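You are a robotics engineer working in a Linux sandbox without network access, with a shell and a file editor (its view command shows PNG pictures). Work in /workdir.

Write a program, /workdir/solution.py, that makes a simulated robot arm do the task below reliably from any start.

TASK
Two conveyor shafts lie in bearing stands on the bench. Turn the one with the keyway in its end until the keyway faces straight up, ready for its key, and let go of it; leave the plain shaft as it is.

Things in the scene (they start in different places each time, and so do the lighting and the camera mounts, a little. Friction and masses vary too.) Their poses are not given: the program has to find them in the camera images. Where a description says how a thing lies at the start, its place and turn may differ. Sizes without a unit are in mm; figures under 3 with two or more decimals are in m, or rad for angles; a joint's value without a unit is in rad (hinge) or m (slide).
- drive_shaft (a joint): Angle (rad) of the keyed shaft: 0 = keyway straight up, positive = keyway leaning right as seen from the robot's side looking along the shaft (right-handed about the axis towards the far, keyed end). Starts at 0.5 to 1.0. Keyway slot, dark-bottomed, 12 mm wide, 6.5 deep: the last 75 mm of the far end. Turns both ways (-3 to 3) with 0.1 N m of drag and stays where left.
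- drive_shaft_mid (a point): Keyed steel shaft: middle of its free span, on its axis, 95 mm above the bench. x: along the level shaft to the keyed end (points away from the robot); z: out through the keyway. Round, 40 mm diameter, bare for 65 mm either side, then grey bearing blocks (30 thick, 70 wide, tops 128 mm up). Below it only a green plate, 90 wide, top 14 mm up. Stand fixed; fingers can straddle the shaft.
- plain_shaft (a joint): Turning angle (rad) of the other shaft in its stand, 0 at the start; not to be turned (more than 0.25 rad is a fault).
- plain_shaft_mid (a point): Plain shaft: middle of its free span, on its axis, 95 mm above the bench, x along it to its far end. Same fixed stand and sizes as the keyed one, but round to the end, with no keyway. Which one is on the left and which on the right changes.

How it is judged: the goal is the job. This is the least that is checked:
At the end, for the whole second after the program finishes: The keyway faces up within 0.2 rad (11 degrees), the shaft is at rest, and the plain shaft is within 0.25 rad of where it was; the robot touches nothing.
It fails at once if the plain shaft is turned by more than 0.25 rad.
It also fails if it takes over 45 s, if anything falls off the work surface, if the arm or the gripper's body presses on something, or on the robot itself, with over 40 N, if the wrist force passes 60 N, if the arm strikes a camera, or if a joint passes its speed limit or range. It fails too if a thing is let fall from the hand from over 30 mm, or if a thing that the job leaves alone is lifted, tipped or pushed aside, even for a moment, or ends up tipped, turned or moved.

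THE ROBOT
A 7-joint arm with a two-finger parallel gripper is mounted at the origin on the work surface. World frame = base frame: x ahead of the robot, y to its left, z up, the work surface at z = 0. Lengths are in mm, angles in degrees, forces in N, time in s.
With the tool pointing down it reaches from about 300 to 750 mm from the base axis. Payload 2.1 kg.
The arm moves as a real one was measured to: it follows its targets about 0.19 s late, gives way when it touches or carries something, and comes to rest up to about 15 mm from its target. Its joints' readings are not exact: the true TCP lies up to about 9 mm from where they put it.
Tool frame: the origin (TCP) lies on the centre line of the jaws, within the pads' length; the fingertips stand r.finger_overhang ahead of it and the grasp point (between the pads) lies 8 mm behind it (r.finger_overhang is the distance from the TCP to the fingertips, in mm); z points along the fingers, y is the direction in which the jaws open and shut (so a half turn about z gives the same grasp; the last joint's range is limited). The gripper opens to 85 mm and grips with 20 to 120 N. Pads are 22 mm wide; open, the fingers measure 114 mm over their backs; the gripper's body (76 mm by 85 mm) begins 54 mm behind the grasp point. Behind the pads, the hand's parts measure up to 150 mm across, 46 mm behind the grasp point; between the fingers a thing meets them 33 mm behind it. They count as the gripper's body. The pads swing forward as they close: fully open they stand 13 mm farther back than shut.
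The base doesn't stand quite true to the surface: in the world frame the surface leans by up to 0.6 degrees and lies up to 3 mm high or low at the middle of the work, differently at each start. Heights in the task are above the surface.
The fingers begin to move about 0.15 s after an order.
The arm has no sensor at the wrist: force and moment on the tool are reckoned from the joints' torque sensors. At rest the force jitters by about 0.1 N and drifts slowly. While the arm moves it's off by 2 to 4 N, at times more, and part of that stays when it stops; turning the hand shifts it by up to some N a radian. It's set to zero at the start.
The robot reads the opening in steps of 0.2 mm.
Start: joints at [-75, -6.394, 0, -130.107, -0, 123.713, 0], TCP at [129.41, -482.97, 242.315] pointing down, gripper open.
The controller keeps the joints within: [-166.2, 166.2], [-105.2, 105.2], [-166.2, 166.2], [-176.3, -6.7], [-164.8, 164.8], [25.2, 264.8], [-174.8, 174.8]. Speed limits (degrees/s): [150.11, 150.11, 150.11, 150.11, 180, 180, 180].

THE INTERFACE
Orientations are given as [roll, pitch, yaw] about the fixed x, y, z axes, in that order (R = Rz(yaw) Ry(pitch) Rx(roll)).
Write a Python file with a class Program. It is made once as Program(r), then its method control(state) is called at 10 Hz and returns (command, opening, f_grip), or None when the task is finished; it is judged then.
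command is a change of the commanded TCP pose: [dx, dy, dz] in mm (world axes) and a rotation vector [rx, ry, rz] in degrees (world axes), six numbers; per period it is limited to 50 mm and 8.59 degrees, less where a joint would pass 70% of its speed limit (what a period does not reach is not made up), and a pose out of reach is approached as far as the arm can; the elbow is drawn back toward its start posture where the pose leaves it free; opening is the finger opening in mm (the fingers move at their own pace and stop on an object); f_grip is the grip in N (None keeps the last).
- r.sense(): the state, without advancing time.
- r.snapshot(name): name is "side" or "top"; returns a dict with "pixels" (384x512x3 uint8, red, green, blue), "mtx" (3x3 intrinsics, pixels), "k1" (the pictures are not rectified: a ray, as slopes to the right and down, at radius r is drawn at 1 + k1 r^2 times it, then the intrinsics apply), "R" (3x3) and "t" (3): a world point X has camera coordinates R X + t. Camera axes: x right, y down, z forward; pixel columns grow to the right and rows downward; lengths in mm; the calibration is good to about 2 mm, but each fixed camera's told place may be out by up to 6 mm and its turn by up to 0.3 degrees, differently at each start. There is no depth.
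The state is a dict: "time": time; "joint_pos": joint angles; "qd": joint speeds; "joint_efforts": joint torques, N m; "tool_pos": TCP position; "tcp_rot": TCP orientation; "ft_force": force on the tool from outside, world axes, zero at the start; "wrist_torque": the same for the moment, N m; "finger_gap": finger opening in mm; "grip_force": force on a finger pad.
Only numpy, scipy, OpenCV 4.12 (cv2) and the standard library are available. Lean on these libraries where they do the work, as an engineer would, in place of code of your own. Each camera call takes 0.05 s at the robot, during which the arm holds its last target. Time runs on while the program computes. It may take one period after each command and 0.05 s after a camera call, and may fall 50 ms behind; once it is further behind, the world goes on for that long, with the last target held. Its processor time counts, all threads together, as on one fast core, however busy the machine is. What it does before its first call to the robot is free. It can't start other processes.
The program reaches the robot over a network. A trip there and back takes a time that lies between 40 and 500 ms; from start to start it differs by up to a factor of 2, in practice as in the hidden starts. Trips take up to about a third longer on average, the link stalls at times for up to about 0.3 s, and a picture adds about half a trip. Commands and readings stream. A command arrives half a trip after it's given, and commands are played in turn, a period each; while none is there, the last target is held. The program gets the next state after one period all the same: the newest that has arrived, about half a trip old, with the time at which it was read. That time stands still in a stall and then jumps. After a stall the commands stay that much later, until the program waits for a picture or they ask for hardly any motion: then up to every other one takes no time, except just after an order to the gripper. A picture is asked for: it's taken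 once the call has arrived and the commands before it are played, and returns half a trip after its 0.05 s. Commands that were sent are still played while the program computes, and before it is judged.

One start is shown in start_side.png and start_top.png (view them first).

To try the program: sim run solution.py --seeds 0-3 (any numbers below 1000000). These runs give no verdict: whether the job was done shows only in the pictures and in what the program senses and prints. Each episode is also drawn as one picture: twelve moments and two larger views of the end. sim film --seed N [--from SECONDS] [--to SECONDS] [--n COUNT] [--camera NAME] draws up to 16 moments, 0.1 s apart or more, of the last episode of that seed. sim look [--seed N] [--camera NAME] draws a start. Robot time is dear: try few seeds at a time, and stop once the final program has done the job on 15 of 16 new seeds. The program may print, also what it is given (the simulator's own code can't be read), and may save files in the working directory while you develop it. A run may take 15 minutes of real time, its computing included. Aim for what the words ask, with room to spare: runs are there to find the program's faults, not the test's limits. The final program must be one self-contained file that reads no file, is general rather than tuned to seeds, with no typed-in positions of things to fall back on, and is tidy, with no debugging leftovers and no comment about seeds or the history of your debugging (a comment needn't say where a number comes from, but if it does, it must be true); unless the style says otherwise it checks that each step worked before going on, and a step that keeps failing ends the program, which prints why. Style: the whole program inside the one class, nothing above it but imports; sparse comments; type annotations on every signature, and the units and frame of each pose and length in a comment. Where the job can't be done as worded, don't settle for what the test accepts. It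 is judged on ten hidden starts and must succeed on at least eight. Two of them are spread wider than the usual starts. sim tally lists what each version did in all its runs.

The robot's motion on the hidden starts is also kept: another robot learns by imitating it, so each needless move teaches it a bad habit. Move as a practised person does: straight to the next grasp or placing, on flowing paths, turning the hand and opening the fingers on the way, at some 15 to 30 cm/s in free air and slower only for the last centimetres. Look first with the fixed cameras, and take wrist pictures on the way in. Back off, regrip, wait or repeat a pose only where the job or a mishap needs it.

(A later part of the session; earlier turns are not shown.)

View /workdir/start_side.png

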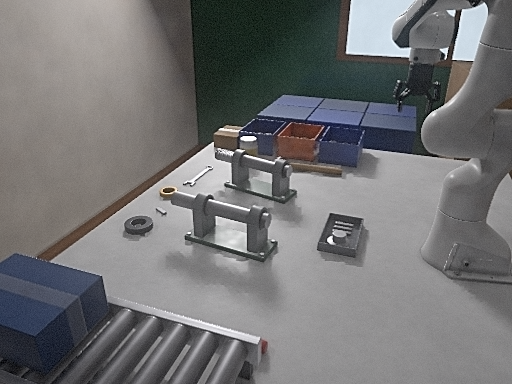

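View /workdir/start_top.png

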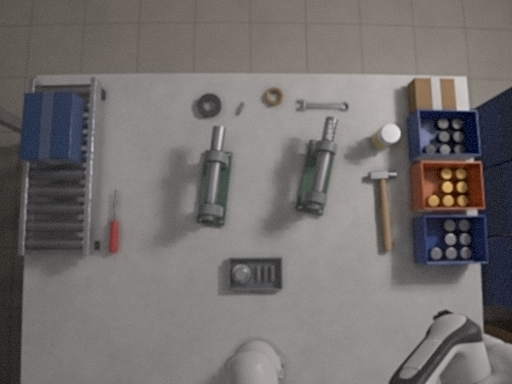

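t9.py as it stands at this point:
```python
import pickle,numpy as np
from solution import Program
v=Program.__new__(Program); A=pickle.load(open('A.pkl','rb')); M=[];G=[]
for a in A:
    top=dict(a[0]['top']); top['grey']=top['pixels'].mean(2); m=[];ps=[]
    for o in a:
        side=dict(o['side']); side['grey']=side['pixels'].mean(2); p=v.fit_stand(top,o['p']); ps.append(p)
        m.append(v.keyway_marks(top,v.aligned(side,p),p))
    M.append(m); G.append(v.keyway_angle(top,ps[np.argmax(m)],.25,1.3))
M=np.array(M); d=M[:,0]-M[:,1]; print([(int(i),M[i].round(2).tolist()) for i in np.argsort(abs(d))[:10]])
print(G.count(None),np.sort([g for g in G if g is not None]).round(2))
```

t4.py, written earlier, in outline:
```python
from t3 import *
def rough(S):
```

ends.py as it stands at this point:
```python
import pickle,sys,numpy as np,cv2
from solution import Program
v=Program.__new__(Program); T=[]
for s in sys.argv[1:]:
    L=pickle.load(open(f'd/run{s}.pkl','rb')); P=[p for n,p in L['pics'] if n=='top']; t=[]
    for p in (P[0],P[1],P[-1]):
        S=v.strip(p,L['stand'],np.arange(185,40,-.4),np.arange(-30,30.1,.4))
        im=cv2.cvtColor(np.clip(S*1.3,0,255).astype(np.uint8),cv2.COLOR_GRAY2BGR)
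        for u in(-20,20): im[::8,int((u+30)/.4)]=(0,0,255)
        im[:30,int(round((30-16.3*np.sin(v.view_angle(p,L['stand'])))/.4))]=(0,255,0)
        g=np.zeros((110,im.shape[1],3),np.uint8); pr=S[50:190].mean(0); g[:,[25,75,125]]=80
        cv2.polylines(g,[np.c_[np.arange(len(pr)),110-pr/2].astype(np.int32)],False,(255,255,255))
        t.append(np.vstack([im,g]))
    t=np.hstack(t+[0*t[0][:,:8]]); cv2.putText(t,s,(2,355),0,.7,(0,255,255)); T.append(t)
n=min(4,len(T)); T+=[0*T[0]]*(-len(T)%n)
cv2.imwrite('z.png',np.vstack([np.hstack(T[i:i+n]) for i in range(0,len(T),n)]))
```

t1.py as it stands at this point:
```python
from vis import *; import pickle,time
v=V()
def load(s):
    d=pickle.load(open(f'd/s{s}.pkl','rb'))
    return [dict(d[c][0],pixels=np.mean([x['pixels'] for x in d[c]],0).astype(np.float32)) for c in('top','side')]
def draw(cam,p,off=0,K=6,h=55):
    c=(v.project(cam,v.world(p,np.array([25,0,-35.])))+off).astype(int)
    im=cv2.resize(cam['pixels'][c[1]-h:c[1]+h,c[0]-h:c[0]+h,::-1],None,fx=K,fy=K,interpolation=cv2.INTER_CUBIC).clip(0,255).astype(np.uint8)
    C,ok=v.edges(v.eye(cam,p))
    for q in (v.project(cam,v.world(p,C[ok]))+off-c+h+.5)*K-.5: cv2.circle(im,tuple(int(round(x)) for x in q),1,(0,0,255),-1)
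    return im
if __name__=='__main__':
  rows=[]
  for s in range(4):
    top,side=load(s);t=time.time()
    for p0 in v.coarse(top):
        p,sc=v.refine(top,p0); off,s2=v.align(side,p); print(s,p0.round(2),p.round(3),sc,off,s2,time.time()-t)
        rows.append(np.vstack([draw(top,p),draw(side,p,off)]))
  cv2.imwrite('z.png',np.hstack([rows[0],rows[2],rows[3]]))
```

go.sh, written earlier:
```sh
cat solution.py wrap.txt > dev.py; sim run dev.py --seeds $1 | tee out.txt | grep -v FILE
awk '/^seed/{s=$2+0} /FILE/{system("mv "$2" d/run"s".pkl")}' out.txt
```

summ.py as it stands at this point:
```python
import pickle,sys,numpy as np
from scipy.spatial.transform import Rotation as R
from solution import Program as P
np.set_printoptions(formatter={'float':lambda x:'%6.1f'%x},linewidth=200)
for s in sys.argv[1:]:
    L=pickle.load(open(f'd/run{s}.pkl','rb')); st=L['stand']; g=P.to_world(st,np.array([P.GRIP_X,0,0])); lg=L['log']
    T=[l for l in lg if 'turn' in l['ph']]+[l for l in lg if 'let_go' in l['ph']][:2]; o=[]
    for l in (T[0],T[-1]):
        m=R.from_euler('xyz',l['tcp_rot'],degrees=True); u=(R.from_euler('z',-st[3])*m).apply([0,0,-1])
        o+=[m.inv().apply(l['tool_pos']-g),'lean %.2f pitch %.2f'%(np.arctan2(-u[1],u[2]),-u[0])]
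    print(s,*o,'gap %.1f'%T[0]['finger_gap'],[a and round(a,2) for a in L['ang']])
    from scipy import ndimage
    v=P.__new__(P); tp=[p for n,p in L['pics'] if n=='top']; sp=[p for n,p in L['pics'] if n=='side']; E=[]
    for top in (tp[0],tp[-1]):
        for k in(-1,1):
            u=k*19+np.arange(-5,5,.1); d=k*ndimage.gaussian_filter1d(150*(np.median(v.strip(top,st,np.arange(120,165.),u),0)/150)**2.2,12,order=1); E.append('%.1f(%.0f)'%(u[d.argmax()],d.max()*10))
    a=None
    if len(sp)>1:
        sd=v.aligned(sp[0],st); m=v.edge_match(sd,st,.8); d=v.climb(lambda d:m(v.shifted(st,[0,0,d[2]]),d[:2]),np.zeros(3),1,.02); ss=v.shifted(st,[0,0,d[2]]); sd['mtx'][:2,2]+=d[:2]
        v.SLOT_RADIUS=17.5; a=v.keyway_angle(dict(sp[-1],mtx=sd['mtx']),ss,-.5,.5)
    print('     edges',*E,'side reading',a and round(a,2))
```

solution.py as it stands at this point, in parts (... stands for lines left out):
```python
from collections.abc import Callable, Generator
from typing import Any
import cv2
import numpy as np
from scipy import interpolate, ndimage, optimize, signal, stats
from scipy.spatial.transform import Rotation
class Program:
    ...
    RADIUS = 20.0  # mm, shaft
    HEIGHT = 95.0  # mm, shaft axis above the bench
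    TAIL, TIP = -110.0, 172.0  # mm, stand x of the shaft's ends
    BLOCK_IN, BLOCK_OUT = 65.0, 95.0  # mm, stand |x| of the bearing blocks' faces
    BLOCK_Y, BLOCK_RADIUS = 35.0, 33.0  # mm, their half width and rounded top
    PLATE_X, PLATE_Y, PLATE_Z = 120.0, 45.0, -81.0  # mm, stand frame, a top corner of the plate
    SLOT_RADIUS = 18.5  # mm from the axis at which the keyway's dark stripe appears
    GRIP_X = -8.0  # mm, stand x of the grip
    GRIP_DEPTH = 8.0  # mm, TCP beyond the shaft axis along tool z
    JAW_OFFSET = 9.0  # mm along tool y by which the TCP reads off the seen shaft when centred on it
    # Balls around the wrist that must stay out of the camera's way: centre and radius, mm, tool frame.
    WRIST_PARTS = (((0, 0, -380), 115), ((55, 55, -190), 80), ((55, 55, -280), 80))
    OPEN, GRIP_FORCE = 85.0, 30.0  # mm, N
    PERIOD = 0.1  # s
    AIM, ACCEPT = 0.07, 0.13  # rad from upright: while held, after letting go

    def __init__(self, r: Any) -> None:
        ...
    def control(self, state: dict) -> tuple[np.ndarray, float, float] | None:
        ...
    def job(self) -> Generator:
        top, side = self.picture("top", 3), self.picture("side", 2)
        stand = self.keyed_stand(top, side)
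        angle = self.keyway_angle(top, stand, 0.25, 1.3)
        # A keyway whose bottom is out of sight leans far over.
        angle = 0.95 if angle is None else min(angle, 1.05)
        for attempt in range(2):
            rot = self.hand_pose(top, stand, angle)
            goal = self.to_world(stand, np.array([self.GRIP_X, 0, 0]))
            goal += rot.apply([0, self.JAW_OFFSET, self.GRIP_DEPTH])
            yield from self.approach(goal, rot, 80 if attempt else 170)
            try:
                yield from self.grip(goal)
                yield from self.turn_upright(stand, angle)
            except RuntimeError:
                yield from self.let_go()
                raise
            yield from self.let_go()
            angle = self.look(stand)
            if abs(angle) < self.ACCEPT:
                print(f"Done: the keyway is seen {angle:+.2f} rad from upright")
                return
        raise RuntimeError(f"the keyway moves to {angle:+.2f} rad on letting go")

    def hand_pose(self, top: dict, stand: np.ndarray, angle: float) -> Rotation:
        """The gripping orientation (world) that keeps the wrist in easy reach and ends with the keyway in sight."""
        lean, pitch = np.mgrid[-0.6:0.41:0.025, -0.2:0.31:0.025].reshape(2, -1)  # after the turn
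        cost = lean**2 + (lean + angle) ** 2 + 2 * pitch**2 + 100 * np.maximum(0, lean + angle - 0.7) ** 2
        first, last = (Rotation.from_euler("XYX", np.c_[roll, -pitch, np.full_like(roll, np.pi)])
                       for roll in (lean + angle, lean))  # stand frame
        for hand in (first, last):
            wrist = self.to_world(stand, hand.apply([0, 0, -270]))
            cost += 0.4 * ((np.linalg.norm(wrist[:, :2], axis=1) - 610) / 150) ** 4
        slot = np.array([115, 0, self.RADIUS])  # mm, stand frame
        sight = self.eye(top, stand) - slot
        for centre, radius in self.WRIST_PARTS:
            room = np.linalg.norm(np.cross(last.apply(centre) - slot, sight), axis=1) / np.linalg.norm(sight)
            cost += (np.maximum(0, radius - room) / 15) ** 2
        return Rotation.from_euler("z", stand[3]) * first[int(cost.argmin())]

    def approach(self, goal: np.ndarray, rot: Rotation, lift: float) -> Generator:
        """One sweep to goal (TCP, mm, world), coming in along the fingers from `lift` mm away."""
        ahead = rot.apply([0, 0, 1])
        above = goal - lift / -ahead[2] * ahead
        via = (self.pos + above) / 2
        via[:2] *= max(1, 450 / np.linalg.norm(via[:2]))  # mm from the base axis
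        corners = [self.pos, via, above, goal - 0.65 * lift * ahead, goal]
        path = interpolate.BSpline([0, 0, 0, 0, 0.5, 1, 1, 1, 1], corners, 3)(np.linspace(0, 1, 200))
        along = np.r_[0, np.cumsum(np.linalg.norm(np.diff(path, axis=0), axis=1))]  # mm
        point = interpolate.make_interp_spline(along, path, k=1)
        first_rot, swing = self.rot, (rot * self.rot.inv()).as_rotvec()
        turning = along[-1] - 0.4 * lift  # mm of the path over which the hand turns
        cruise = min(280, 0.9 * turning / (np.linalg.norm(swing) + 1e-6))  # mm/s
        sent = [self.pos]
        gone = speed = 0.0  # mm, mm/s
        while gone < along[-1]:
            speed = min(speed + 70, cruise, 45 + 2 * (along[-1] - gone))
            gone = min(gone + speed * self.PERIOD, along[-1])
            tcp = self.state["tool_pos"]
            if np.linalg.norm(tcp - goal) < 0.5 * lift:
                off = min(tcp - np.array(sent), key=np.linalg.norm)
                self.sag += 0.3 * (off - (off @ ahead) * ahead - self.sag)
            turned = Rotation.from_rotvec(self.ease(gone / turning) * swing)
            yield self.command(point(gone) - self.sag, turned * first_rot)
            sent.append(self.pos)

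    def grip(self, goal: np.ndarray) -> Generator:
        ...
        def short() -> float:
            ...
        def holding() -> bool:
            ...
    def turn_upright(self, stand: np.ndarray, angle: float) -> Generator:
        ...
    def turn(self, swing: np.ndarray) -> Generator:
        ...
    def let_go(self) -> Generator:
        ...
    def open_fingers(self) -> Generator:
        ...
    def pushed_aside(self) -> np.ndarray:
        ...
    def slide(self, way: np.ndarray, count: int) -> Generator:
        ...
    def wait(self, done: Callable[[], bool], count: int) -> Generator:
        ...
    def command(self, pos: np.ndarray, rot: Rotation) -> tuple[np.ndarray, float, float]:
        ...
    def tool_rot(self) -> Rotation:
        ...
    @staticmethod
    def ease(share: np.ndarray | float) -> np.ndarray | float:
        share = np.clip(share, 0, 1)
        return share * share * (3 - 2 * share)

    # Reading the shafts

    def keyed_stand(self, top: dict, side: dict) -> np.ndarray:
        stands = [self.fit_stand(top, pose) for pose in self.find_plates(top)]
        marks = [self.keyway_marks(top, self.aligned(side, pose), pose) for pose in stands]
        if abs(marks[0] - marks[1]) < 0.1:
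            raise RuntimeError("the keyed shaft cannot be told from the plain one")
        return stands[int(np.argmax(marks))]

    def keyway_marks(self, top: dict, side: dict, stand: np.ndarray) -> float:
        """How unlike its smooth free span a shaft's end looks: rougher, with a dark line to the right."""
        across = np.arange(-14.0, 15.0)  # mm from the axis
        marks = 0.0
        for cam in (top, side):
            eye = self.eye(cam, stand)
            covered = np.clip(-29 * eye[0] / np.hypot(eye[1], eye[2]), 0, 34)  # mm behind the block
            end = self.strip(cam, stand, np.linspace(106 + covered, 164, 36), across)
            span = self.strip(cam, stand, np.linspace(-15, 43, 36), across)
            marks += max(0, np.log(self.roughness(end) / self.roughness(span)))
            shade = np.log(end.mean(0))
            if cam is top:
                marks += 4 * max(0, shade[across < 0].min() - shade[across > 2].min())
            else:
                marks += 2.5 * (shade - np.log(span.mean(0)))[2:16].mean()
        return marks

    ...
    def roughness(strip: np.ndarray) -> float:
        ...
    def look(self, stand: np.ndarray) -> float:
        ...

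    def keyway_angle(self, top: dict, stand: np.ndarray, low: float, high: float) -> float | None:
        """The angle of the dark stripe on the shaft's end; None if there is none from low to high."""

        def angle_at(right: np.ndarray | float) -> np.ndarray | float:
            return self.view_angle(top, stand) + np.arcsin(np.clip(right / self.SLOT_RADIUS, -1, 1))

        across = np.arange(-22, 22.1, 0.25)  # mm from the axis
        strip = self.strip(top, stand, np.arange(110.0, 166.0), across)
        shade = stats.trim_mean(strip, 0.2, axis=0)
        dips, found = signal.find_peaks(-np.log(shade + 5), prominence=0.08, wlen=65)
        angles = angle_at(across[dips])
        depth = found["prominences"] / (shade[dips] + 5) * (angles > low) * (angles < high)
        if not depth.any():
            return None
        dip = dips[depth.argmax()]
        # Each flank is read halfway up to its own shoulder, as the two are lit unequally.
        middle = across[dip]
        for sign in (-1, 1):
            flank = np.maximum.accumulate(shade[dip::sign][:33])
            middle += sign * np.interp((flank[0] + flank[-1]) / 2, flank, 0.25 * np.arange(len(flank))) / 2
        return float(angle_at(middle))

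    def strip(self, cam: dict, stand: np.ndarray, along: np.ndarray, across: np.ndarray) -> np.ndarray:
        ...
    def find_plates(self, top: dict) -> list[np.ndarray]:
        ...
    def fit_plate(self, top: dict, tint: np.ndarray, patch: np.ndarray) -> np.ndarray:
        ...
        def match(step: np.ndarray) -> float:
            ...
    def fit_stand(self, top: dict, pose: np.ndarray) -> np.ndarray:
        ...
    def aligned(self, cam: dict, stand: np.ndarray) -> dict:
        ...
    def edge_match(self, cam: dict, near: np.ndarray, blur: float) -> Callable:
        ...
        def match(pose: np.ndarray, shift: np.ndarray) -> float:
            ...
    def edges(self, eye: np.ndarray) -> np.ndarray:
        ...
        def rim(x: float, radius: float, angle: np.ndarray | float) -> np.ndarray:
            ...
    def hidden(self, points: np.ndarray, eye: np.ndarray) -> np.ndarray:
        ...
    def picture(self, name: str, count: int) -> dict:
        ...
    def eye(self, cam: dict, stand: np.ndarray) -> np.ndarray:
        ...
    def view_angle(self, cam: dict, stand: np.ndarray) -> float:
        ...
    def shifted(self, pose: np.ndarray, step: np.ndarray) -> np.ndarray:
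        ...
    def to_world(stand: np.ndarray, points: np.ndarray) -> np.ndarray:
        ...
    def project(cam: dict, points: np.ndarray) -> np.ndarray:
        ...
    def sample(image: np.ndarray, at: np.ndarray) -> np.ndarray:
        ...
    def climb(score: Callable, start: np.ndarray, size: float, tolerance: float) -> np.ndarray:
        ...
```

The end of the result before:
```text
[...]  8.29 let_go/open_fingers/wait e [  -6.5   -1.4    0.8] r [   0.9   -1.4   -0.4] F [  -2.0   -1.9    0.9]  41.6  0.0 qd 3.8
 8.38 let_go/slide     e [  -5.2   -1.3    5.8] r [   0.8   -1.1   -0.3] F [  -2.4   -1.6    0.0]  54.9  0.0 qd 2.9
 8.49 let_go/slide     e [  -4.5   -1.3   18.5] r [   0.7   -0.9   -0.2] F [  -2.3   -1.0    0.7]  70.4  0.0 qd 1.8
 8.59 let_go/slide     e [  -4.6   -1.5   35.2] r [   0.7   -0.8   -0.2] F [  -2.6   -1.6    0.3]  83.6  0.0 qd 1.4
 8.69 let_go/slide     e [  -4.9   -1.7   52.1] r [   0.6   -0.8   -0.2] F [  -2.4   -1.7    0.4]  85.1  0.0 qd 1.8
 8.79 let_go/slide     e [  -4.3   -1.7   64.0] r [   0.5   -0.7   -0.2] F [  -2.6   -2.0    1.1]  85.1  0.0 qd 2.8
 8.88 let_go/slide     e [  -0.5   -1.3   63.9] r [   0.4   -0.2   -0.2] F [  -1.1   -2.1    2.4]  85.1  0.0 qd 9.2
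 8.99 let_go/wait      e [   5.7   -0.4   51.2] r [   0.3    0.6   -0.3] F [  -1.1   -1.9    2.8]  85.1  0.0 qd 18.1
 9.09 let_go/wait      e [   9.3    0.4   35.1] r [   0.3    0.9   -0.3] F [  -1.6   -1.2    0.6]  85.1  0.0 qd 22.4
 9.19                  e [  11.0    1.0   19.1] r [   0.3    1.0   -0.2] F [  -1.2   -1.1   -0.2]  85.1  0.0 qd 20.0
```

```bash
cd /workdir; python3 - <<'E'
s=open('solution.py').read()
s=s.replace("JAW_OFFSET = 9.0","JAW_OFFSET = 8.0")
s=s.replace('''        return float(angle_at(middle))
''','''        return float(angle_at(middle - self.axis_shift(across, shade, middle)))

    def axis_shift(self, across: np.ndarray, shade: np.ndarray, stripe: float) -> float:
        """Where the end's outline puts the axis, in mm across, going by the sides clear of the stripe."""
        light = (shade / np.median(shade)) ** 2.2
        slope = np.sign(across) * np.gradient(ndimage.gaussian_filter1d(light, 5), across)
        shifts, weights = [0.0], [0.03**2]
        for i in signal.find_peaks(slope, height=0)[0]:
            shift = across[i] - np.sign(across[i]) * self.OUTLINE
            if abs(shift) < 3.5 and abs(across[i] - stripe) > 11:
                shifts.append(shift)
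                weights.append(slope[i] ** 2)
        return float(np.average(shifts, weights=weights))
''').replace("np.arange(-22, 22.1, 0.25)","np.arange(-27, 27.1, 0.25)").replace("np.arange(110.0, 166.0)","np.arange(114.0, 166.0)")
s=s.replace("    GRIP_X =","    OUTLINE = 19.0  # mm from the axis at which the end's sides appear\n    GRIP_X =")
s=s.replace('''        top, side = self.picture("top", 3), self.picture("side", 2)
        stand = self.keyed_stand(top, side)
''','''        top, stand = self.find_keyed_stand()
''')
a=s.index("    def keyed_stand");b=s.index("    def keyway_marks")
s=s[:a]+'''    def find_keyed_stand(self) -> tuple[dict, np.ndarray]:
        """The top picture and the keyed shaft's stand pose; looks longer if the shafts seem alike."""
        for count, margin in ((2, 0.7), (6, 0.1)):
            top, side = self.picture("top", count), self.picture("side", count)
            stands = [self.fit_stand(top, pose) for pose in self.find_plates(top)]
            marks = [self.keyway_marks(top, self.aligned(side, pose), pose) for pose in stands]
            if np.ptp(marks) > margin:
                return top, stands[int(np.argmax(marks))]
        raise RuntimeError("the keyed shaft cannot be told from the plain one")

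'''+s[b:]
s=s.replace("else min(angle, 1.05)","else float(np.clip(angle, 0.45, 1.05))")
open('solution.py','w').write(s)
E
cat >> t9.py <<'E'
K=np.array([a[int(x<0)]['p'] for a,x in zip(A,d)]); r=np.hypot(K[:,0],K[:,1]); rel=K[:,3]-np.arctan2(K[:,1],K[:,0])
for i in [*np.argsort(r)[[0,-1,-2]],*np.argsort(rel)[[0,1,-2,-1]]]: print(i,K[i].round(1),round(rel[i],2),G[i])
E
python3 t9.py
```

```text
[(21, [0.77, 0.43]), (92, [0.75, 1.13]), (15, [0.76, 0.35]), (18, [0.05, 0.52]), (53, [0.39, 1.12]), (74, [0.39, 1.21]), (98, [0.38, 1.36]), (12, [2.82, 1.67]), (135, [1.62, 0.45]), (58, [0.26, 1.45])]
9 [0.45 0.48 0.48 0.49 0.51 0.52 0.52 0.55 0.56 0.56 0.56 0.57 0.58 0.58
 0.6  0.6  0.6  0.61 0.61 0.62 0.62 0.62 0.62 0.62 0.63 0.63 0.63 0.63
 0.64 0.64 0.65 0.65 0.66 0.66 0.66 0.66 0.67 0.67 0.67 0.68 0.68 0.68
 0.69 0.69 0.7  0.7  0.71 0.71 0.71 0.72 0.72 0.73 0.73 0.73 0.75 0.75
 0.75 0.76 0.76 0.77 0.77 0.77 0.77 0.78 0.79 0.79 0.79 0.79 0.79 0.79
 0.79 0.8  0.8  0.8  0.8  0.81 0.81 0.82 0.82 0.83 0.83 0.83 0.83 0.84
 0.84 0.84 0.85 0.85 0.86 0.86 0.86 0.87 0.87 0.87 0.88 0.88 0.89 0.89
 0.89 0.9  0.9  0.9  0.9  0.91 0.92 0.92 0.92 0.93 0.93 0.94 0.95 0.96
 0.97 0.99 0.99 1.   1.   1.   1.01 1.01 1.01 1.02 1.03 1.03 1.03 1.03
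 1.04 1.1  1.12 1.16 1.36]
11 [ 4.227e+02  1.473e+02  9.500e+01 -4.000e-01] -0.76 0.8415296768666268
46 [7.132e+02 1.619e+02 9.500e+01 5.000e-01] 0.27 0.9564064621484022
84 [6.925e+02 2.184e+02 9.500e+01 5.000e-01] 0.2 0.915158411346275
139 [431.2 311.   95.   -0.5] -1.14 0.9319186275477056
12 [ 4.068e+02  3.728e+02  9.500e+01 -4.000e-01] -1.1 None
1 [ 582.3 -170.4   95.     0.8] 1.06 0.4839099727088789
35 [ 576.9 -154.1   95.     0.9] 1.15 None
```

```bash
cd /workdir; cat > t15.py <<'E'
import pickle,numpy as np,cv2
from solution import Program
import t4
v=Program.__new__(Program); A=t4.A; T=[]
for s,a in enumerate(A):
    top=dict(a[0]['top']); top['grey']=top['pixels'].mean(2); m=[];ps=[];sd=[];sh=[]
    P=sorted(v.find_plates(top),key=lambda p:-p[1])
    for o,p0 in zip(a,P):
        side=dict(o['side']); side['grey']=side['pixels'].mean(2); p=v.fit_stand(top,p0); ps.append(p); sd.append(v.aligned(side,p))
        m.append(v.keyway_marks(top,sd[-1],p)); sh.append(np.linalg.norm(v.to_world(p,np.array([140,0,0]))-v.to_world(o['p'],np.array([140,0,0]))))
    old=(np.subtract(*[t4.feats(o) for o in a]))@[4.25,10.81,.91,4,12.7]
    if old*(m[0]-m[1])<0 or abs(m[0]-m[1])<.7 or max(sh)>5:
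        print(s,round(old,1),np.array(m),np.array(sh),[np.round(o['ps']-p,2) for o,p in zip(a,ps)])
        t=np.hstack([v.strip(c,p,np.arange(185,-130,-.6),np.arange(-34,34.1,.6)) for c,p in zip([top,top]+sd,ps*2)]); t=np.clip(t*1.3,0,255).astype(np.uint8);t[:,-4:]=0;cv2.putText(t,str(s),(2,420),0,.7,255); T.append(t)
T+=[0*T[0]]*(-len(T)%4)
cv2.imwrite('z.png',np.vstack([np.hstack(T[i:i+4]) for i in range(0,min(len(T),12),4)]))
E
python3 t15.py
```

View /workdir/z.png

```text
3 -10.7 [0.44 2.66] [6.04 0.63] [array([ 1.11, 15.15,  0.  ,  0.03]), array([-0.44, 12.21,  0.  ,  0.04])]
10 8.2 [1.97 0.32] [1.16 5.97] [array([ -4.59, -22.04,   0.  ,   0.01]), array([ -3.  , -14.69,   0.  ,  -0.  ])]
12 -6.1 [2.6  1.65] [2.43 0.61] [array([-18.31, -55.  ,   0.  ,  -0.02]), array([-13.9 , -47.65,   0.  ,   0.03])]
15 3.0 [0.78 0.35] [0.96 0.38] [array([ 2.27,  2.29,  0.  , -0.01]), array([ 0.14, -0.42,  0.  ,  0.01])]
17 9.5 [2.25 0.13] [1.19 5.03] [array([ 5.87, 35.74,  0.  ,  0.04]), array([-5.63, 32.41,  0.  ,  0.05])]
18 -0.9 [0.07 0.49] [0.03 0.35] [array([ 0.03, -0.36,  0.  ,  0.04]), array([-1.83, -1.29,  0.  ,  0.01])]
21 5.6 [0.75 0.49] [4.36 0.49] [array([-49.55, -75.33,   0.  ,  -0.07]), array([ -7.28, -45.74,   0.  ,  -0.02])]
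22 -8.2 [0.65 2.46] [6.77 1.03] [array([-4.81, 10.91,  0.  ,  0.03]), array([-0.61,  5.74,  0.  , -0.01])]
23 11.6 [3.41 0.41] [3.04 5.43] [array([ -2.57, -13.61,   0.  ,   0.03]), array([ -7.76, -17.66,   0.  ,   0.04])]
26 13.1 [3.97 0.62] [0.64 5.07] [array([  7.5 , -18.5 ,   0.  ,   0.03]), array([-10.93, -27.03,   0.  ,   0.04])]
31 -10.0 [-0.01  1.82] [ 5.79 10.44] [array([ -6.79, -36.68,   0.  ,  -0.  ]), array([ -5.48, -30.64,   0.  ,  -0.01])]
43 14.5 [4.3  0.43] [0.12 5.42] [array([  3.37, -22.95,   0.  ,   0.02]), array([ -6.11, -23.57,   0.  ,   0.04])]
52 -15.4 [0.18 1.38] [5.47 0.97] [array([-33.53, -67.65,   0.  ,   0.  ]), array([-59.05, -96.46,   0.  ,  -0.02])]
68 12.3 [3.48 0.33] [5.78 0.39] [array([  3.93, -31.15,   0.  ,  -0.03]), array([ -4.36, -46.19,   0.  ,  -0.03])]
71 9.4 [3.2 0.5] [1.56 5.13] [array([-2.35, 24.68,  0.  ,  0.01]), array([ 1.59, 12.47,  0.  ,  0.02])]
72 -14.9 [3.83 1.86] [0.3  0.96] [array([-32.64, -22.73,   0.  ,  -0.01]), array([0.91, 0.17, 0.  , 0.01])]
73 -5.2 [0.28 2.54] [0.73 8.38] [array([-0.93,  9.61,  0.  ,  0.04]), array([-1.78, 14.42,  0.  ,  0.08])]
77 -12.7 [0.5 3.2] [0.57 5.94] [array([-1.7 , -5.13,  0.  ,  0.01]), array([ 0.96,  3.  ,  0.  , -0.01])]
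83 12.8 [ 3.12 -0.08] [0.39 5.58] [array([ 8.99, 28.46,  0.  , -0.  ]), array([-9.69, 26.  ,  0.  , -0.02])]
84 11.7 [2.7  0.36] [0.23 5.63] [array([  7.73, -14.31,   0.  ,   0.01]), array([ -4.51, -14.12,   0.  ,   0.06])]
92 -6.3 [0.76 1.13] [2.27 1.33] [array([ -6.77, -45.06,   0.  ,   0.02]), array([-49.74, -61.31,   0.  ,  -0.05])]
100 9.1 [2.68 0.26] [3.22 5.19] [array([-13.6 , -48.85,   0.  ,  -0.01]), array([  6.86, -18.38,   0.  ,   0.01])]
101 -9.4 [0.15 3.02] [5.36 3.96] [array([ 7.72, 19.17,  0.  ,  0.05]), array([ 0.77, -6.55,  0.  , -0.01])]
102 5.6 [3.66 0.28] [0.25 5.39] [array([-35.64, -48.25,   0.  ,  -0.  ]), array([ -0.26, -27.  ,   0.  ,   0.05])]
113 10.8 [2.75 0.48] [0.48 5.1 ] [array([-2.04,  3.43,  0.  , -0.07]), array([ 0.87,  1.74,  0.  , -0.02])]
115 -9.2 [0.26 2.37] [5.78 1.38] [array([ -2.  , -34.09,   0.  ,   0.02]), array([ 0.82, -3.31,  0.  ,  0.02])]
120 13.8 [3.35 0.2 ] [0.99 5.21] [array([-16.39, -46.01,   0.  ,  -0.01]), array([-14.36, -37.56,   0.  ,   0.01])]
133 9.1 [2.38 0.14] [0.31 5.88] [array([ 1.83, -4.28,  0.  , -0.01]), array([-2.99,  8.01,  0.  ,  0.01])]
```

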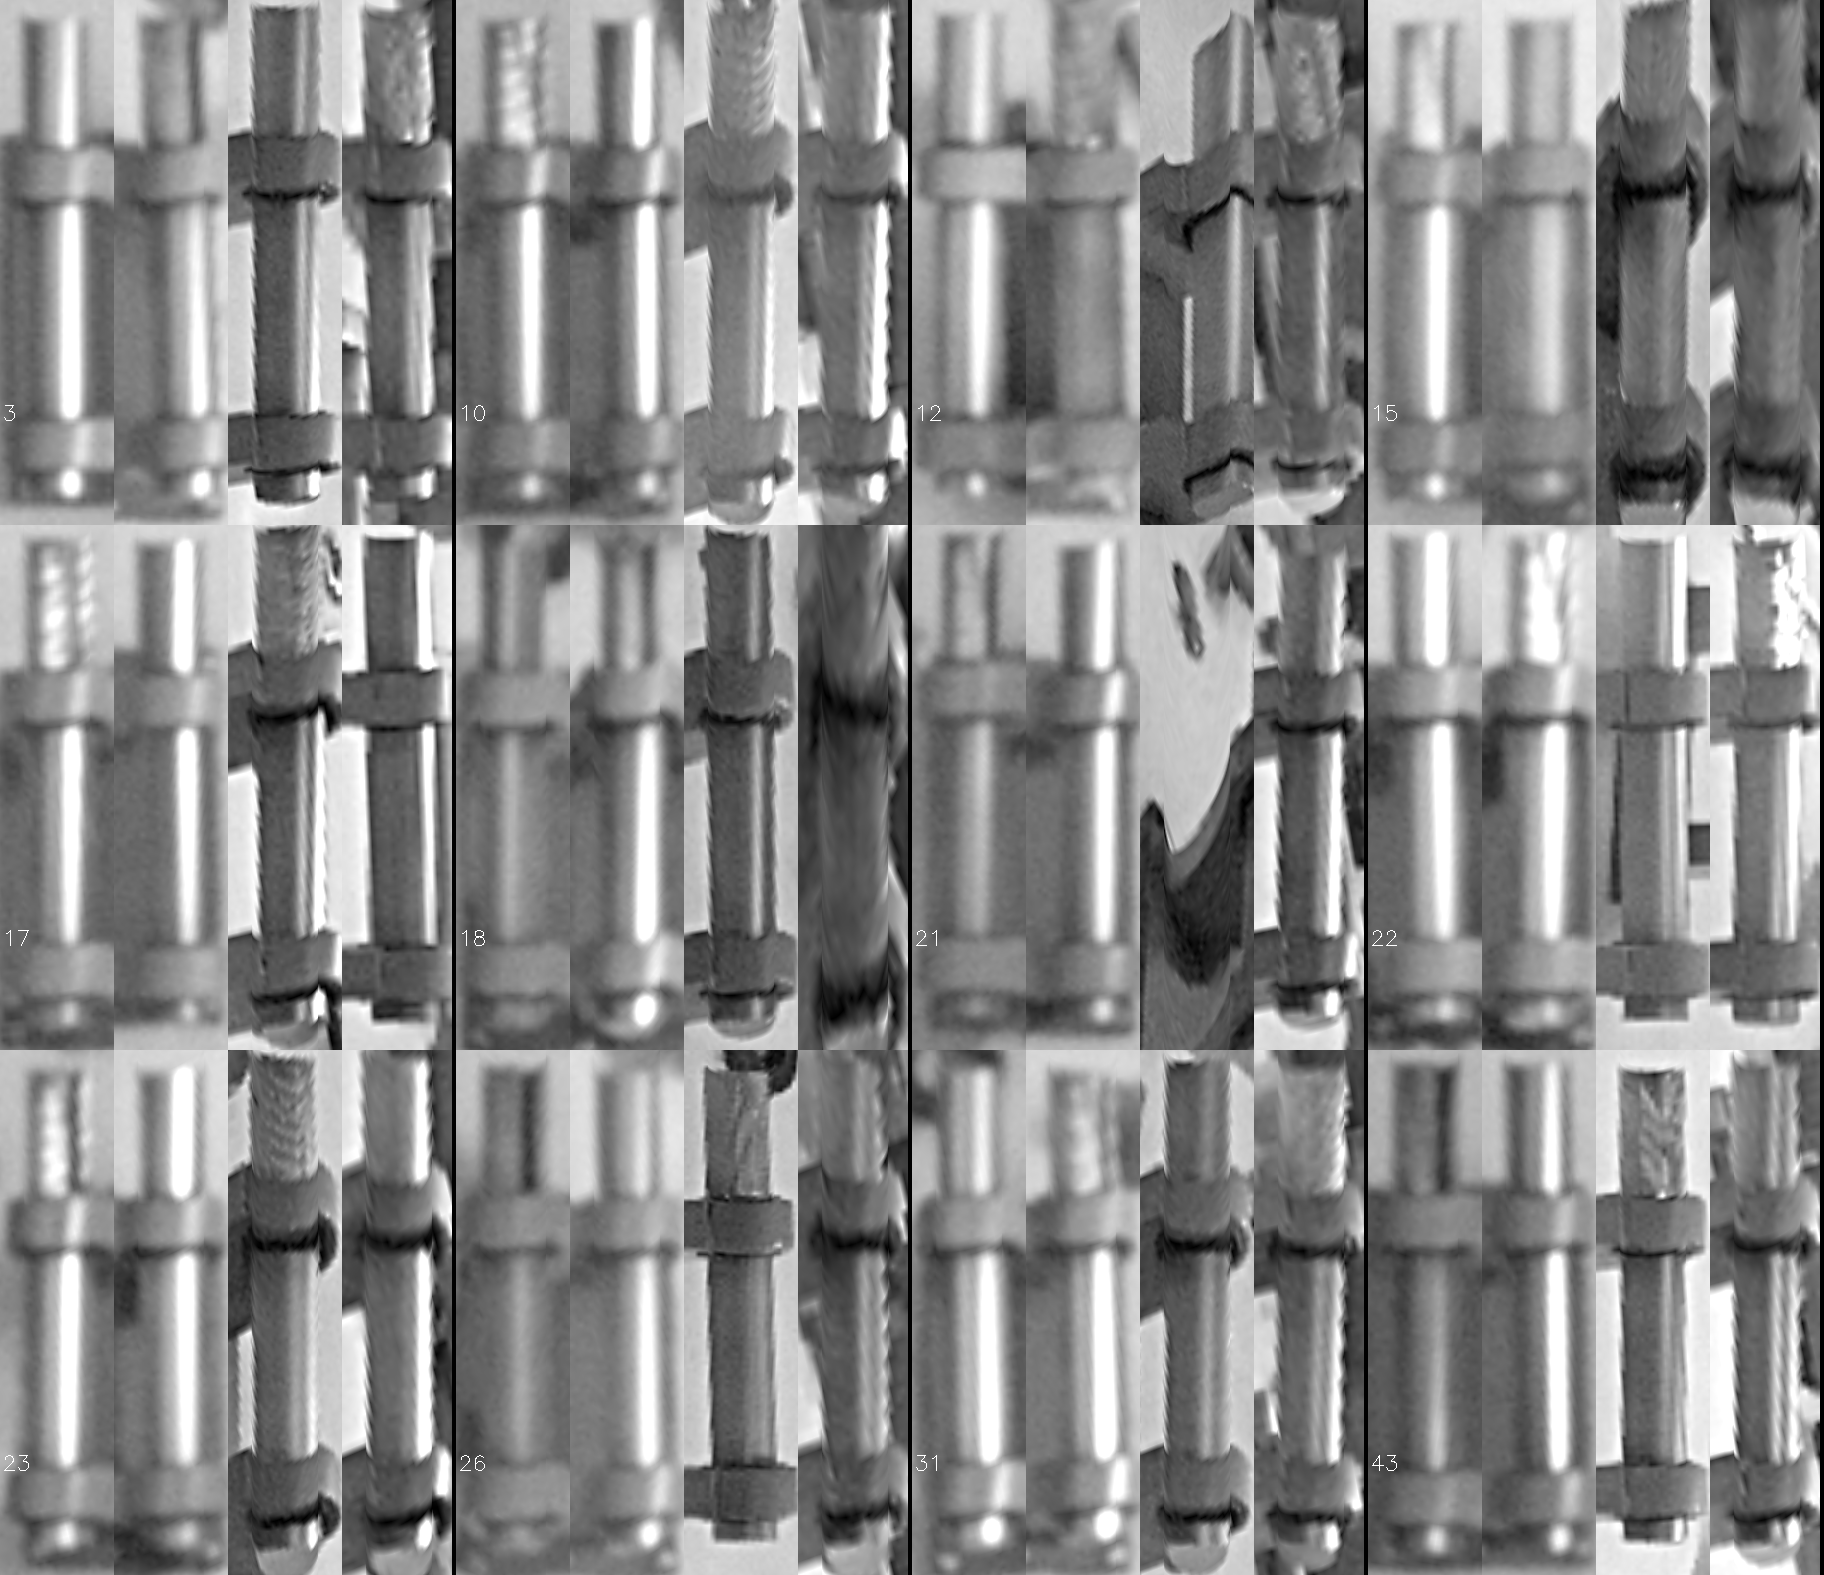

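```bash
cd /workdir; sed -i 's/v.SLOT_RADIUS=17.5;/v.SLOT_RADIUS=17.5; v.axis_shift=lambda *a:0;/' summ.py; S="12 18 21 35 46 72 139"; for s in $S; do sh go.sh $s | grep -v 'angle\|drawn\|printed\|1 run'; done; python3 summ.py $S; python3 ends.py $S
```

View /workdir/z.png

```text
seed 12: ran (9.91 s, 0.08 s of it while the program computed)
  peaks (forces smoothed over 0.04 s; joint_speed as a share of its limit): {'wrist_N': 8.89, 'joint_speed': 0.51}
    stand [ 3.9630e+02  3.5428e+02  9.5000e+01 -3.3000e-01] marks 0.18
    stand [ 4.5123e+02 -3.0388e+02  9.5000e+01 -2.6000e-01] marks 2.14
    Done: the keyway is seen +0.04 rad from upright
seed 18: ran (13.86 s, 0.15 s of it while the program computed)
  peaks (forces smoothed over 0.04 s; joint_speed as a share of its limit): {'wrist_N': 12.4, 'joint_speed': 0.27}
    stand [6.1893e+02 1.7848e+02 9.5000e+01 5.0000e-02] marks 0.25
    stand [ 657.18 -256.85   95.     -0.82] marks 0.68
    stand [6.1894e+02 1.7847e+02 9.5000e+01 5.0000e-02] marks 0.10
    stand [ 657.1  -256.83   95.     -0.82] marks 0.84
    Done: the keyway is seen +0.02 rad from upright
seed 21: ran (12.99 s, 0.08 s of it while the program computed)
  peaks (forces smoothed over 0.04 s; joint_speed as a share of its limit): {'wrist_N': 13.16, 'joint_speed': 0.31}
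    stand [594.63 188.52  95.    -0.61] marks 2.22
    stand [ 4.4668e+02 -2.0273e+02  9.5000e+01 -1.9000e-01] marks 0.30
    Done: the keyway is seen +0.06 rad from upright
seed 35: ran (10.49 s, 0.08 s of it while the program computed)
  peaks (forces smoothed over 0.04 s; joint_speed as a share of its limit): {'wrist_N': 8.61, 'joint_speed': 0.49}
    stand [ 579.6  -150.16   95.      0.89] marks 2.47
    stand [494.61 230.9   95.     0.82] marks 0.32
    Done: the keyway is seen -0.02 rad from upright
seed 46: ran (10.56 s, 0.09 s of it while the program computed)
  peaks (forces smoothed over 0.04 s; joint_speed as a share of its limit): {'wrist_N': 12.98, 'joint_speed': 0.37}
    stand [6.8670e+02 1.5626e+02 9.5000e+01 5.1000e-01] marks 3.51
    stand [ 5.9476e+02 -1.7827e+02  9.5000e+01 -9.0000e-02] marks 0.59
    Done: the keyway is seen -0.04 rad from upright
seed 72: ran (10.45 s, 0.08 s of it while the program computed)
  peaks (forces smoothed over 0.04 s; joint_speed as a share of its limit): {'wrist_N': 10.86, 'joint_speed': 0.34}
    stand [683.01  36.17  95.    -0.92] marks 0.02
    stand [ 6.1865e+02 -3.2199e+02  9.5000e+01 -4.5000e-01] marks 1.83
    Done: the keyway is seen -0.01 rad from upright
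seed 139: ran (11.5 s, 0.08 s of it while the program computed)
  peaks (forces smoothed over 0.04 s; joint_speed as a share of its limit): {'wrist_N': 9.84, 'joint_speed': 0.27}
    stand [419.08 295.7   95.    -0.46] marks 4.38
    stand [ 6.8371e+02 -1.6134e+02  9.5000e+01 -3.0000e-01] marks 0.26
    Done: the keyway is seen -0.03 rad from upright
12 [  -0.7   11.0    6.0] lean 0.69 pitch 0.23 [   0.9    9.9   13.8] lean -0.24 pitch 0.24 gap 39.5 [None, 0.05, 0.04]
     edges -20.5(15) 20.3(1) -20.2(19) 18.6(1) side reading -0.02
18 [   1.4    9.6    7.9] lean 0.00 pitch 0.28 [   2.4   10.1   12.9] lean -0.67 pitch 0.29 gap 39.3 [0.59, 0.12, 0.02, 0.02]
     edges -16.8(18) 17.7(15) -16.8(20) 22.3(4) side reading -0.15
21 [   0.2   10.5    6.7] lean 0.45 pitch 0.06 [   2.4    9.6   16.3] lean -0.50 pitch 0.06 gap 39.3 [0.88, 0.09, 0.04, 0.06]
     edges -18.5(14) 16.8(13) -18.7(14) 22.2(4) side reading -0.06
35 [  -7.7    7.1    2.1] lean 0.62 pitch 0.19 [  -4.4    4.4    3.6] lean -0.31 pitch 0.19 gap 39.1 [None, -0.02, -0.02]
     edges -20.2(1) 21.1(16) -22.1(2) 21.1(17) side reading 0.09
46 [   1.0    6.4    6.6] lean 0.30 pitch 0.29 [   3.1    2.1    6.3] lean -0.58 pitch 0.28 gap 39.1 [0.88, -0.03, -0.04]
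     edges -19.5(12) 20.0(14) -19.2(12) 20.6(14) side reading 0.11
72 [   2.1    9.4    5.7] lean 0.35 pitch 0.28 [   2.7    6.3   10.1] lean -0.64 pitch 0.29 gap 39.1 [None, 0.07, -0.01, -0.01]
     edges -18.8(23) 20.3(20) -18.8(24) 20.5(21) side reading 0.04
139 [   0.6    1.0    5.4] lean 0.30 pitch -0.20 [   3.1    1.5    6.6] lean -0.59 pitch -0.20 gap 39.1 [0.91, -0.02, -0.03]
     edges -18.7(14) 18.4(13) -18.5(14) 21.2(9) side reading 0.71
```

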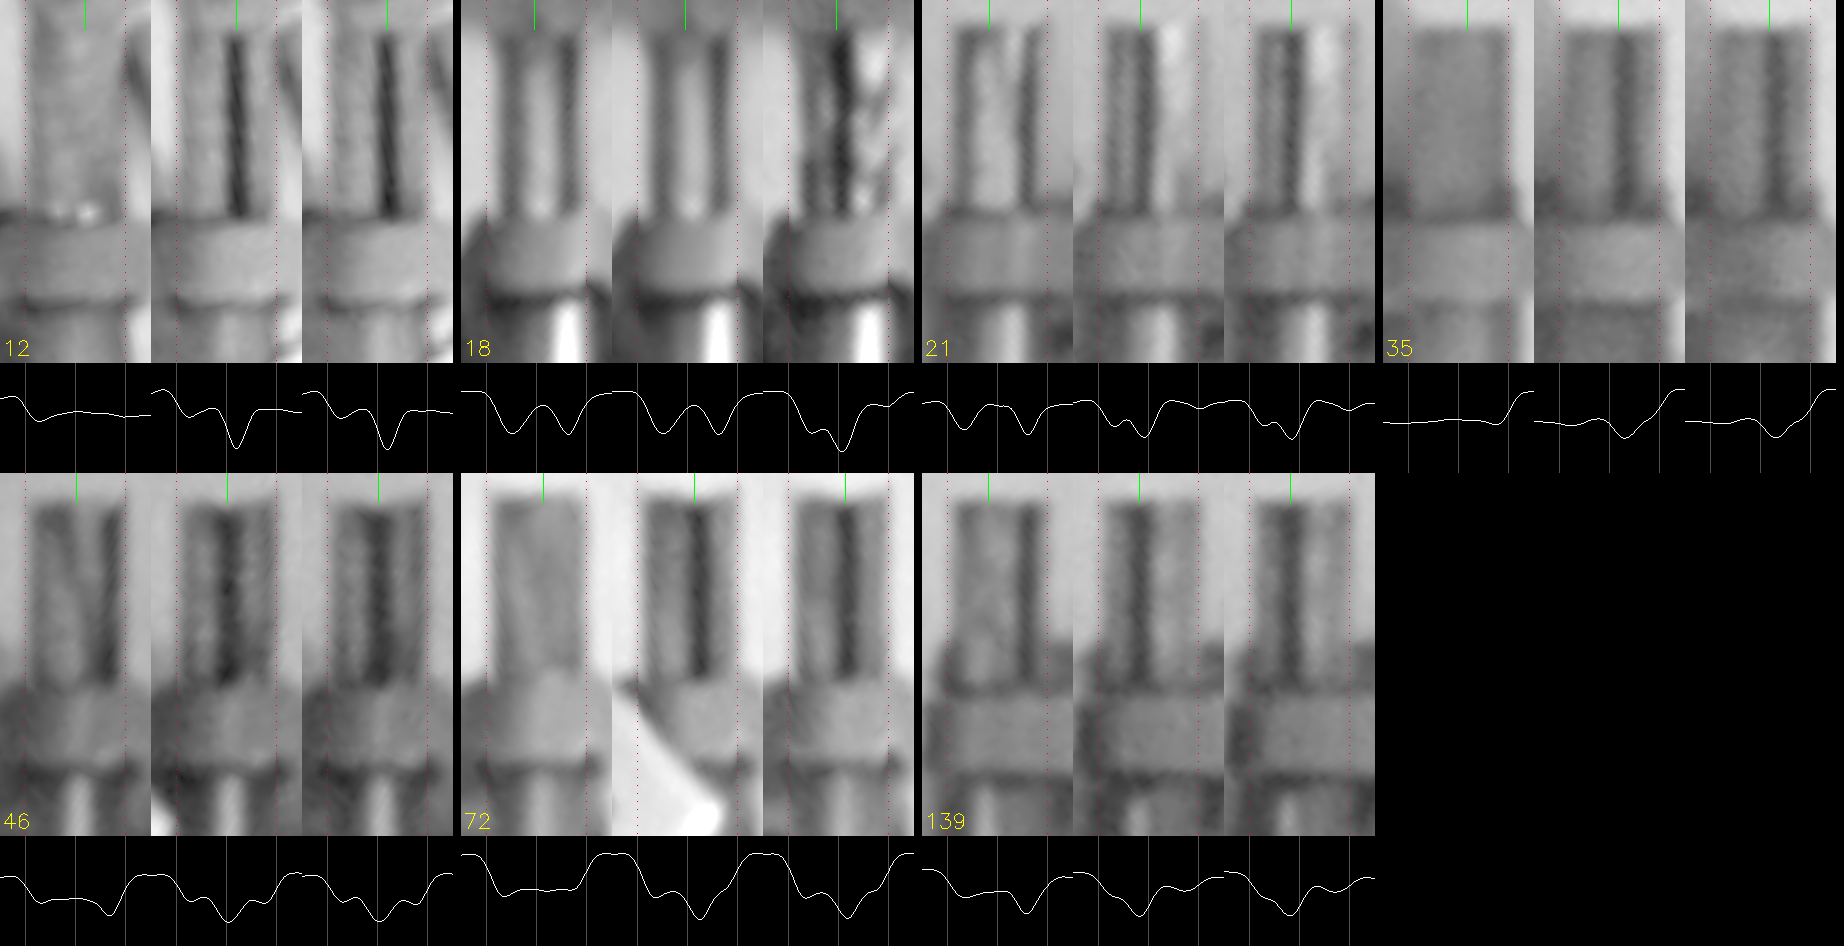

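```bash
cd /workdir; sed -i 's/coming in along the fingers from `lift` mm away/coming in along the fingers from `lift` mm higher/; s/            wrist = self.to_world(stand, hand.apply(\[0, 0, -270\]))/&  # mm, world/; s/        above = goal - lift \/ -ahead\[2\] \* ahead/&  # mm, world/; s/            goal = self.to_world(stand, np.array(\[self.GRIP_X, 0, 0\]))/&  # TCP, mm, world/' solution.py; sed -n 1,100p solution.py; sim run solution.py --seeds 1000-1007 | grep -v printed
```

```text
from collections.abc import Callable, Generator
from typing import Any

import cv2
import numpy as np
from scipy import interpolate, ndimage, optimize, signal, stats
from scipy.spatial.transform import Rotation


class Program:
    """Finds the keyed shaft, grips its free span and rolls the hand about it until the keyway is up."""

    # Lengths are in mm, angles in rad, forces in N, times in s; world frame unless noted.
    # A stand pose is [x, y, z, yaw] of the middle of its shaft's free span.
    # Stand frame: origin there, x along the shaft to its far end, z up.
    # Keyway angle and hand lean are right-handed about the stand's x, 0 = up.
    RADIUS = 20.0  # mm, shaft
    HEIGHT = 95.0  # mm, shaft axis above the bench
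    TAIL, TIP = -110.0, 172.0  # mm, stand x of the shaft's ends
    BLOCK_IN, BLOCK_OUT = 65.0, 95.0  # mm, stand |x| of the bearing blocks' faces
    BLOCK_Y, BLOCK_RADIUS = 35.0, 33.0  # mm, their half width and rounded top
    PLATE_X, PLATE_Y, PLATE_Z = 120.0, 45.0, -81.0  # mm, stand frame, a top corner of the plate
    SLOT_RADIUS = 18.5  # mm from the axis at which the keyway's dark stripe appears
    OUTLINE = 19.0  # mm from the axis at which the end's sides appear
    GRIP_X = -8.0  # mm, stand x of the grip
    GRIP_DEPTH = 8.0  # mm, TCP beyond the shaft axis along tool z
    JAW_OFFSET = 8.0  # mm along tool y by which the TCP reads off the seen shaft when centred on it
    # Balls around the wrist that must stay out of the camera's way: centre and radius, mm, tool frame.
    WRIST_PARTS = (((0, 0, -380), 115), ((55, 55, -190), 80), ((55, 55, -280), 80))
    OPEN, GRIP_FORCE = 85.0, 30.0  # mm, N
    PERIOD = 0.1  # s
    AIM, ACCEPT = 0.07, 0.13  # rad from upright: while held, after letting go

    def __init__(self, r: Any) -> None:
        self.r = r
        self.state = r.sense()
        self.pos = np.array(self.state["tool_pos"], float)  # commanded TCP, mm, world
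        self.rot = self.tool_rot()  # commanded tool orientation, world
        self.sag = np.zeros(3)  # measured less commanded TCP in free air, mm, world
        self.opening = self.OPEN
        self.steps = self.job()

    def control(self, state: dict) -> tuple[np.ndarray, float, float] | None:
        self.state = state
        try:
            return next(self.steps, None)
        except RuntimeError as error:
            print(f"Stopped: {error}")
            return None

    # The job

    def job(self) -> Generator:
        top, stand = self.find_keyed_stand()
        angle = self.keyway_angle(top, stand, 0.25, 1.3)
        # A keyway whose bottom is out of sight leans far over.
        angle = 0.95 if angle is None else float(np.clip(angle, 0.45, 1.05))
        for attempt in range(2):
            rot = self.hand_pose(top, stand, angle)
            goal = self.to_world(stand, np.array([self.GRIP_X, 0, 0]))  # TCP, mm, world
            goal += rot.apply([0, self.JAW_OFFSET, self.GRIP_DEPTH])
            yield from self.approach(goal, rot, 80 if attempt else 170)
            try:
                yield from self.grip(goal)
                yield from self.turn_upright(stand, angle)
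            except RuntimeError:
                yield from self.let_go()
                raise
            yield from self.let_go()
            angle = self.look(stand)
            if abs(angle) < self.ACCEPT:
                print(f"Done: the keyway is seen {angle:+.2f} rad from upright")
                return
        raise RuntimeError(f"the keyway moves to {angle:+.2f} rad on letting go")

    def hand_pose(self, top: dict, stand: np.ndarray, angle: float) -> Rotation:
        """The gripping orientation (world) that keeps the wrist in easy reach and ends with the keyway in sight."""
        lean, pitch = np.mgrid[-0.6:0.41:0.025, -0.2:0.31:0.025].reshape(2, -1)  # after the turn
        cost = lean**2 + (lean + angle) ** 2 + 2 * pitch**2 + 100 * np.maximum(0, lean + angle - 0.7) ** 2
        first, last = (Rotation.from_euler("XYX", np.c_[roll, -pitch, np.full_like(roll, np.pi)])
                       for roll in (lean + angle, lean))  # stand frame
        for hand in (first, last):
            wrist = self.to_world(stand, hand.apply([0, 0, -270]))  # mm, world
            cost += 0.4 * ((np.linalg.norm(wrist[:, :2], axis=1) - 610) / 150) ** 4
        slot = np.array([115, 0, self.RADIUS])  # mm, stand frame
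        sight = self.eye(top, stand) - slot
        for centre, radius in self.WRIST_PARTS:
            room = np.linalg.norm(np.cross(last.apply(centre) - slot, sight), axis=1) / np.linalg.norm(sight)
            cost += (np.maximum(0, radius - room) / 15) ** 2
        return Rotation.from_euler("z", stand[3]) * first[int(cost.argmin())]

    def approach(self, goal: np.ndarray, rot: Rotation, lift: float) -> Generator:
        """One sweep to goal (TCP, mm, world), coming in along the fingers from `lift` mm higher."""
        ahead = rot.apply([0, 0, 1])
        above = goal - lift / -ahead[2] * ahead  # mm, world
        via = (self.pos + above) / 2
        via[:2] *= max(1, 450 / np.linalg.norm(via[:2]))  # mm from the base axis
        corners = [self.pos, via, above, goal - 0.65 * lift * ahead, goal]
        path = interpolate.BSpline([0, 0, 0, 0, 0.5, 1, 1, 1, 1], corners, 3)(np.linspace(0, 1, 200))
        along = np.r_[0, np.cumsum(np.linalg.norm(np.diff(path, axis=0), axis=1))]  # mm
seed 1000: ran (10.07 s, 0.09 s of it while the program computed)
  peaks (forces smoothed over 0.04 s; joint_speed as a share of its limit): {'wrist_N': 12.82, 'joint_speed': 0.55}
    Done: the keyway is seen +0.00 rad from upright
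seed 1001: ran (10.75 s, 0.09 s of it while the program computed)
  peaks (forces smoothed over 0.04 s; joint_speed as a share of its limit): {'wrist_N': 11.48, 'joint_speed': 0.26}
    Done: the keyway is seen +0.00 rad from upright
seed 1002: ran (9.24 s, 0.09 s of it while the program computed)
  peaks (forces smoothed over 0.04 s; joint_speed as a share of its limit): {'wrist_N': 14.15, 'joint_speed': 0.33}
    Done: the keyway is seen -0.04 rad from upright
seed 1003: ran (2.15 s)
  peaks (forces smoothed over 0.04 s; joint_speed as a share of its limit): {'wrist_N': 0.04, 'joint_speed': 0.0}
    Stopped: two green plates are not to be seen
seed 1004: ran (10.05 s, 0.07 s of it while the program computed)
  peaks (forces smoothed over 0.04 s; joint_speed as a share of its limit): {'wrist_N': 12.29, 'joint_speed': 0.3}
    Done: the keyway is seen -0.02 rad from upright
seed 1005: ran (10.3 s, 0.09 s of it while the program computed)
  peaks (forces smoothed over 0.04 s; joint_speed as a share of its limit): {'wrist_N': 12.09, 'joint_speed': 0.28}
    Done: the keyway is seen -0.01 rad from upright
seed 1006: ran (10.18 s, 0.08 s of it while the program computed)
  peaks (forces smoothed over 0.04 s; joint_speed as a share of its limit): {'wrist_N': 11.75, 'joint_speed': 0.37}
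    Done: the keyway is seen +0.03 rad from upright
seed 1007: ran (9.85 s, 0.07 s of it while the program computed)
  peaks (forces smoothed over 0.04 s; joint_speed as a share of its limit): {'wrist_N': 12.23, 'joint_speed': 0.22}
    Done: the keyway is seen +0.03 rad from upright
seed 1000 drawn, picture: /workdir/pics/film_33_1000.png
seed 1001 drawn, picture: /workdir/pics/film_33_1001.png
seed 1002 drawn, picture: /workdir/pics/film_33_1002.png
seed 1004 drawn, picture: /workdir/pics/film_33_1004.png
seed 1005 drawn, picture: /workdir/pics/film_33_1005.png
seed 1006 drawn, picture: /workdir/pics/film_33_1006.png
seed 1007 drawn, picture: /workdir/pics/film_33_1007.png
8 run
```

```bash
cd /workdir; sim look --seed 1003 --camera top | sed 's/picture: //' | xargs -I{} mv {} L/top_1003.png; cat > t16.py <<'E'
import pickle,numpy as np,cv2
from solution import Program
from t1 import load
v=Program.__new__(Program); top=load(1)[0]; im=cv2.imread('L/top_1003.png'); top['pixels']=im[...,::-1].astype(np.float32)
x, y = np.meshgrid(np.arange(200, 900, 4.0), np.arange(-500, 500, 4.0), indexing="ij")
seen=v.project(top,np.stack([x,y,0*x+14],-1))
r,g,b=(c/np.median(v.sample(c,seen[::4,::4])) for c in cv2.split(cv2.GaussianBlur(top['pixels'],(0,0),.7)))
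t=np.minimum(g-r,2*(g-b))/(g+.2); l=np.percentile(v.sample(t,seen),99.3);print(l); t=np.clip(2*t/l-.4,0,1)
cv2.imwrite('z.png',cv2.resize(np.hstack([im,np.dstack([t*255]*3).astype(np.uint8)]),None,fx=1.8,fy=1.8))
E
python3 t16.py
```

View /workdir/z.png

```text
0.1086609
```

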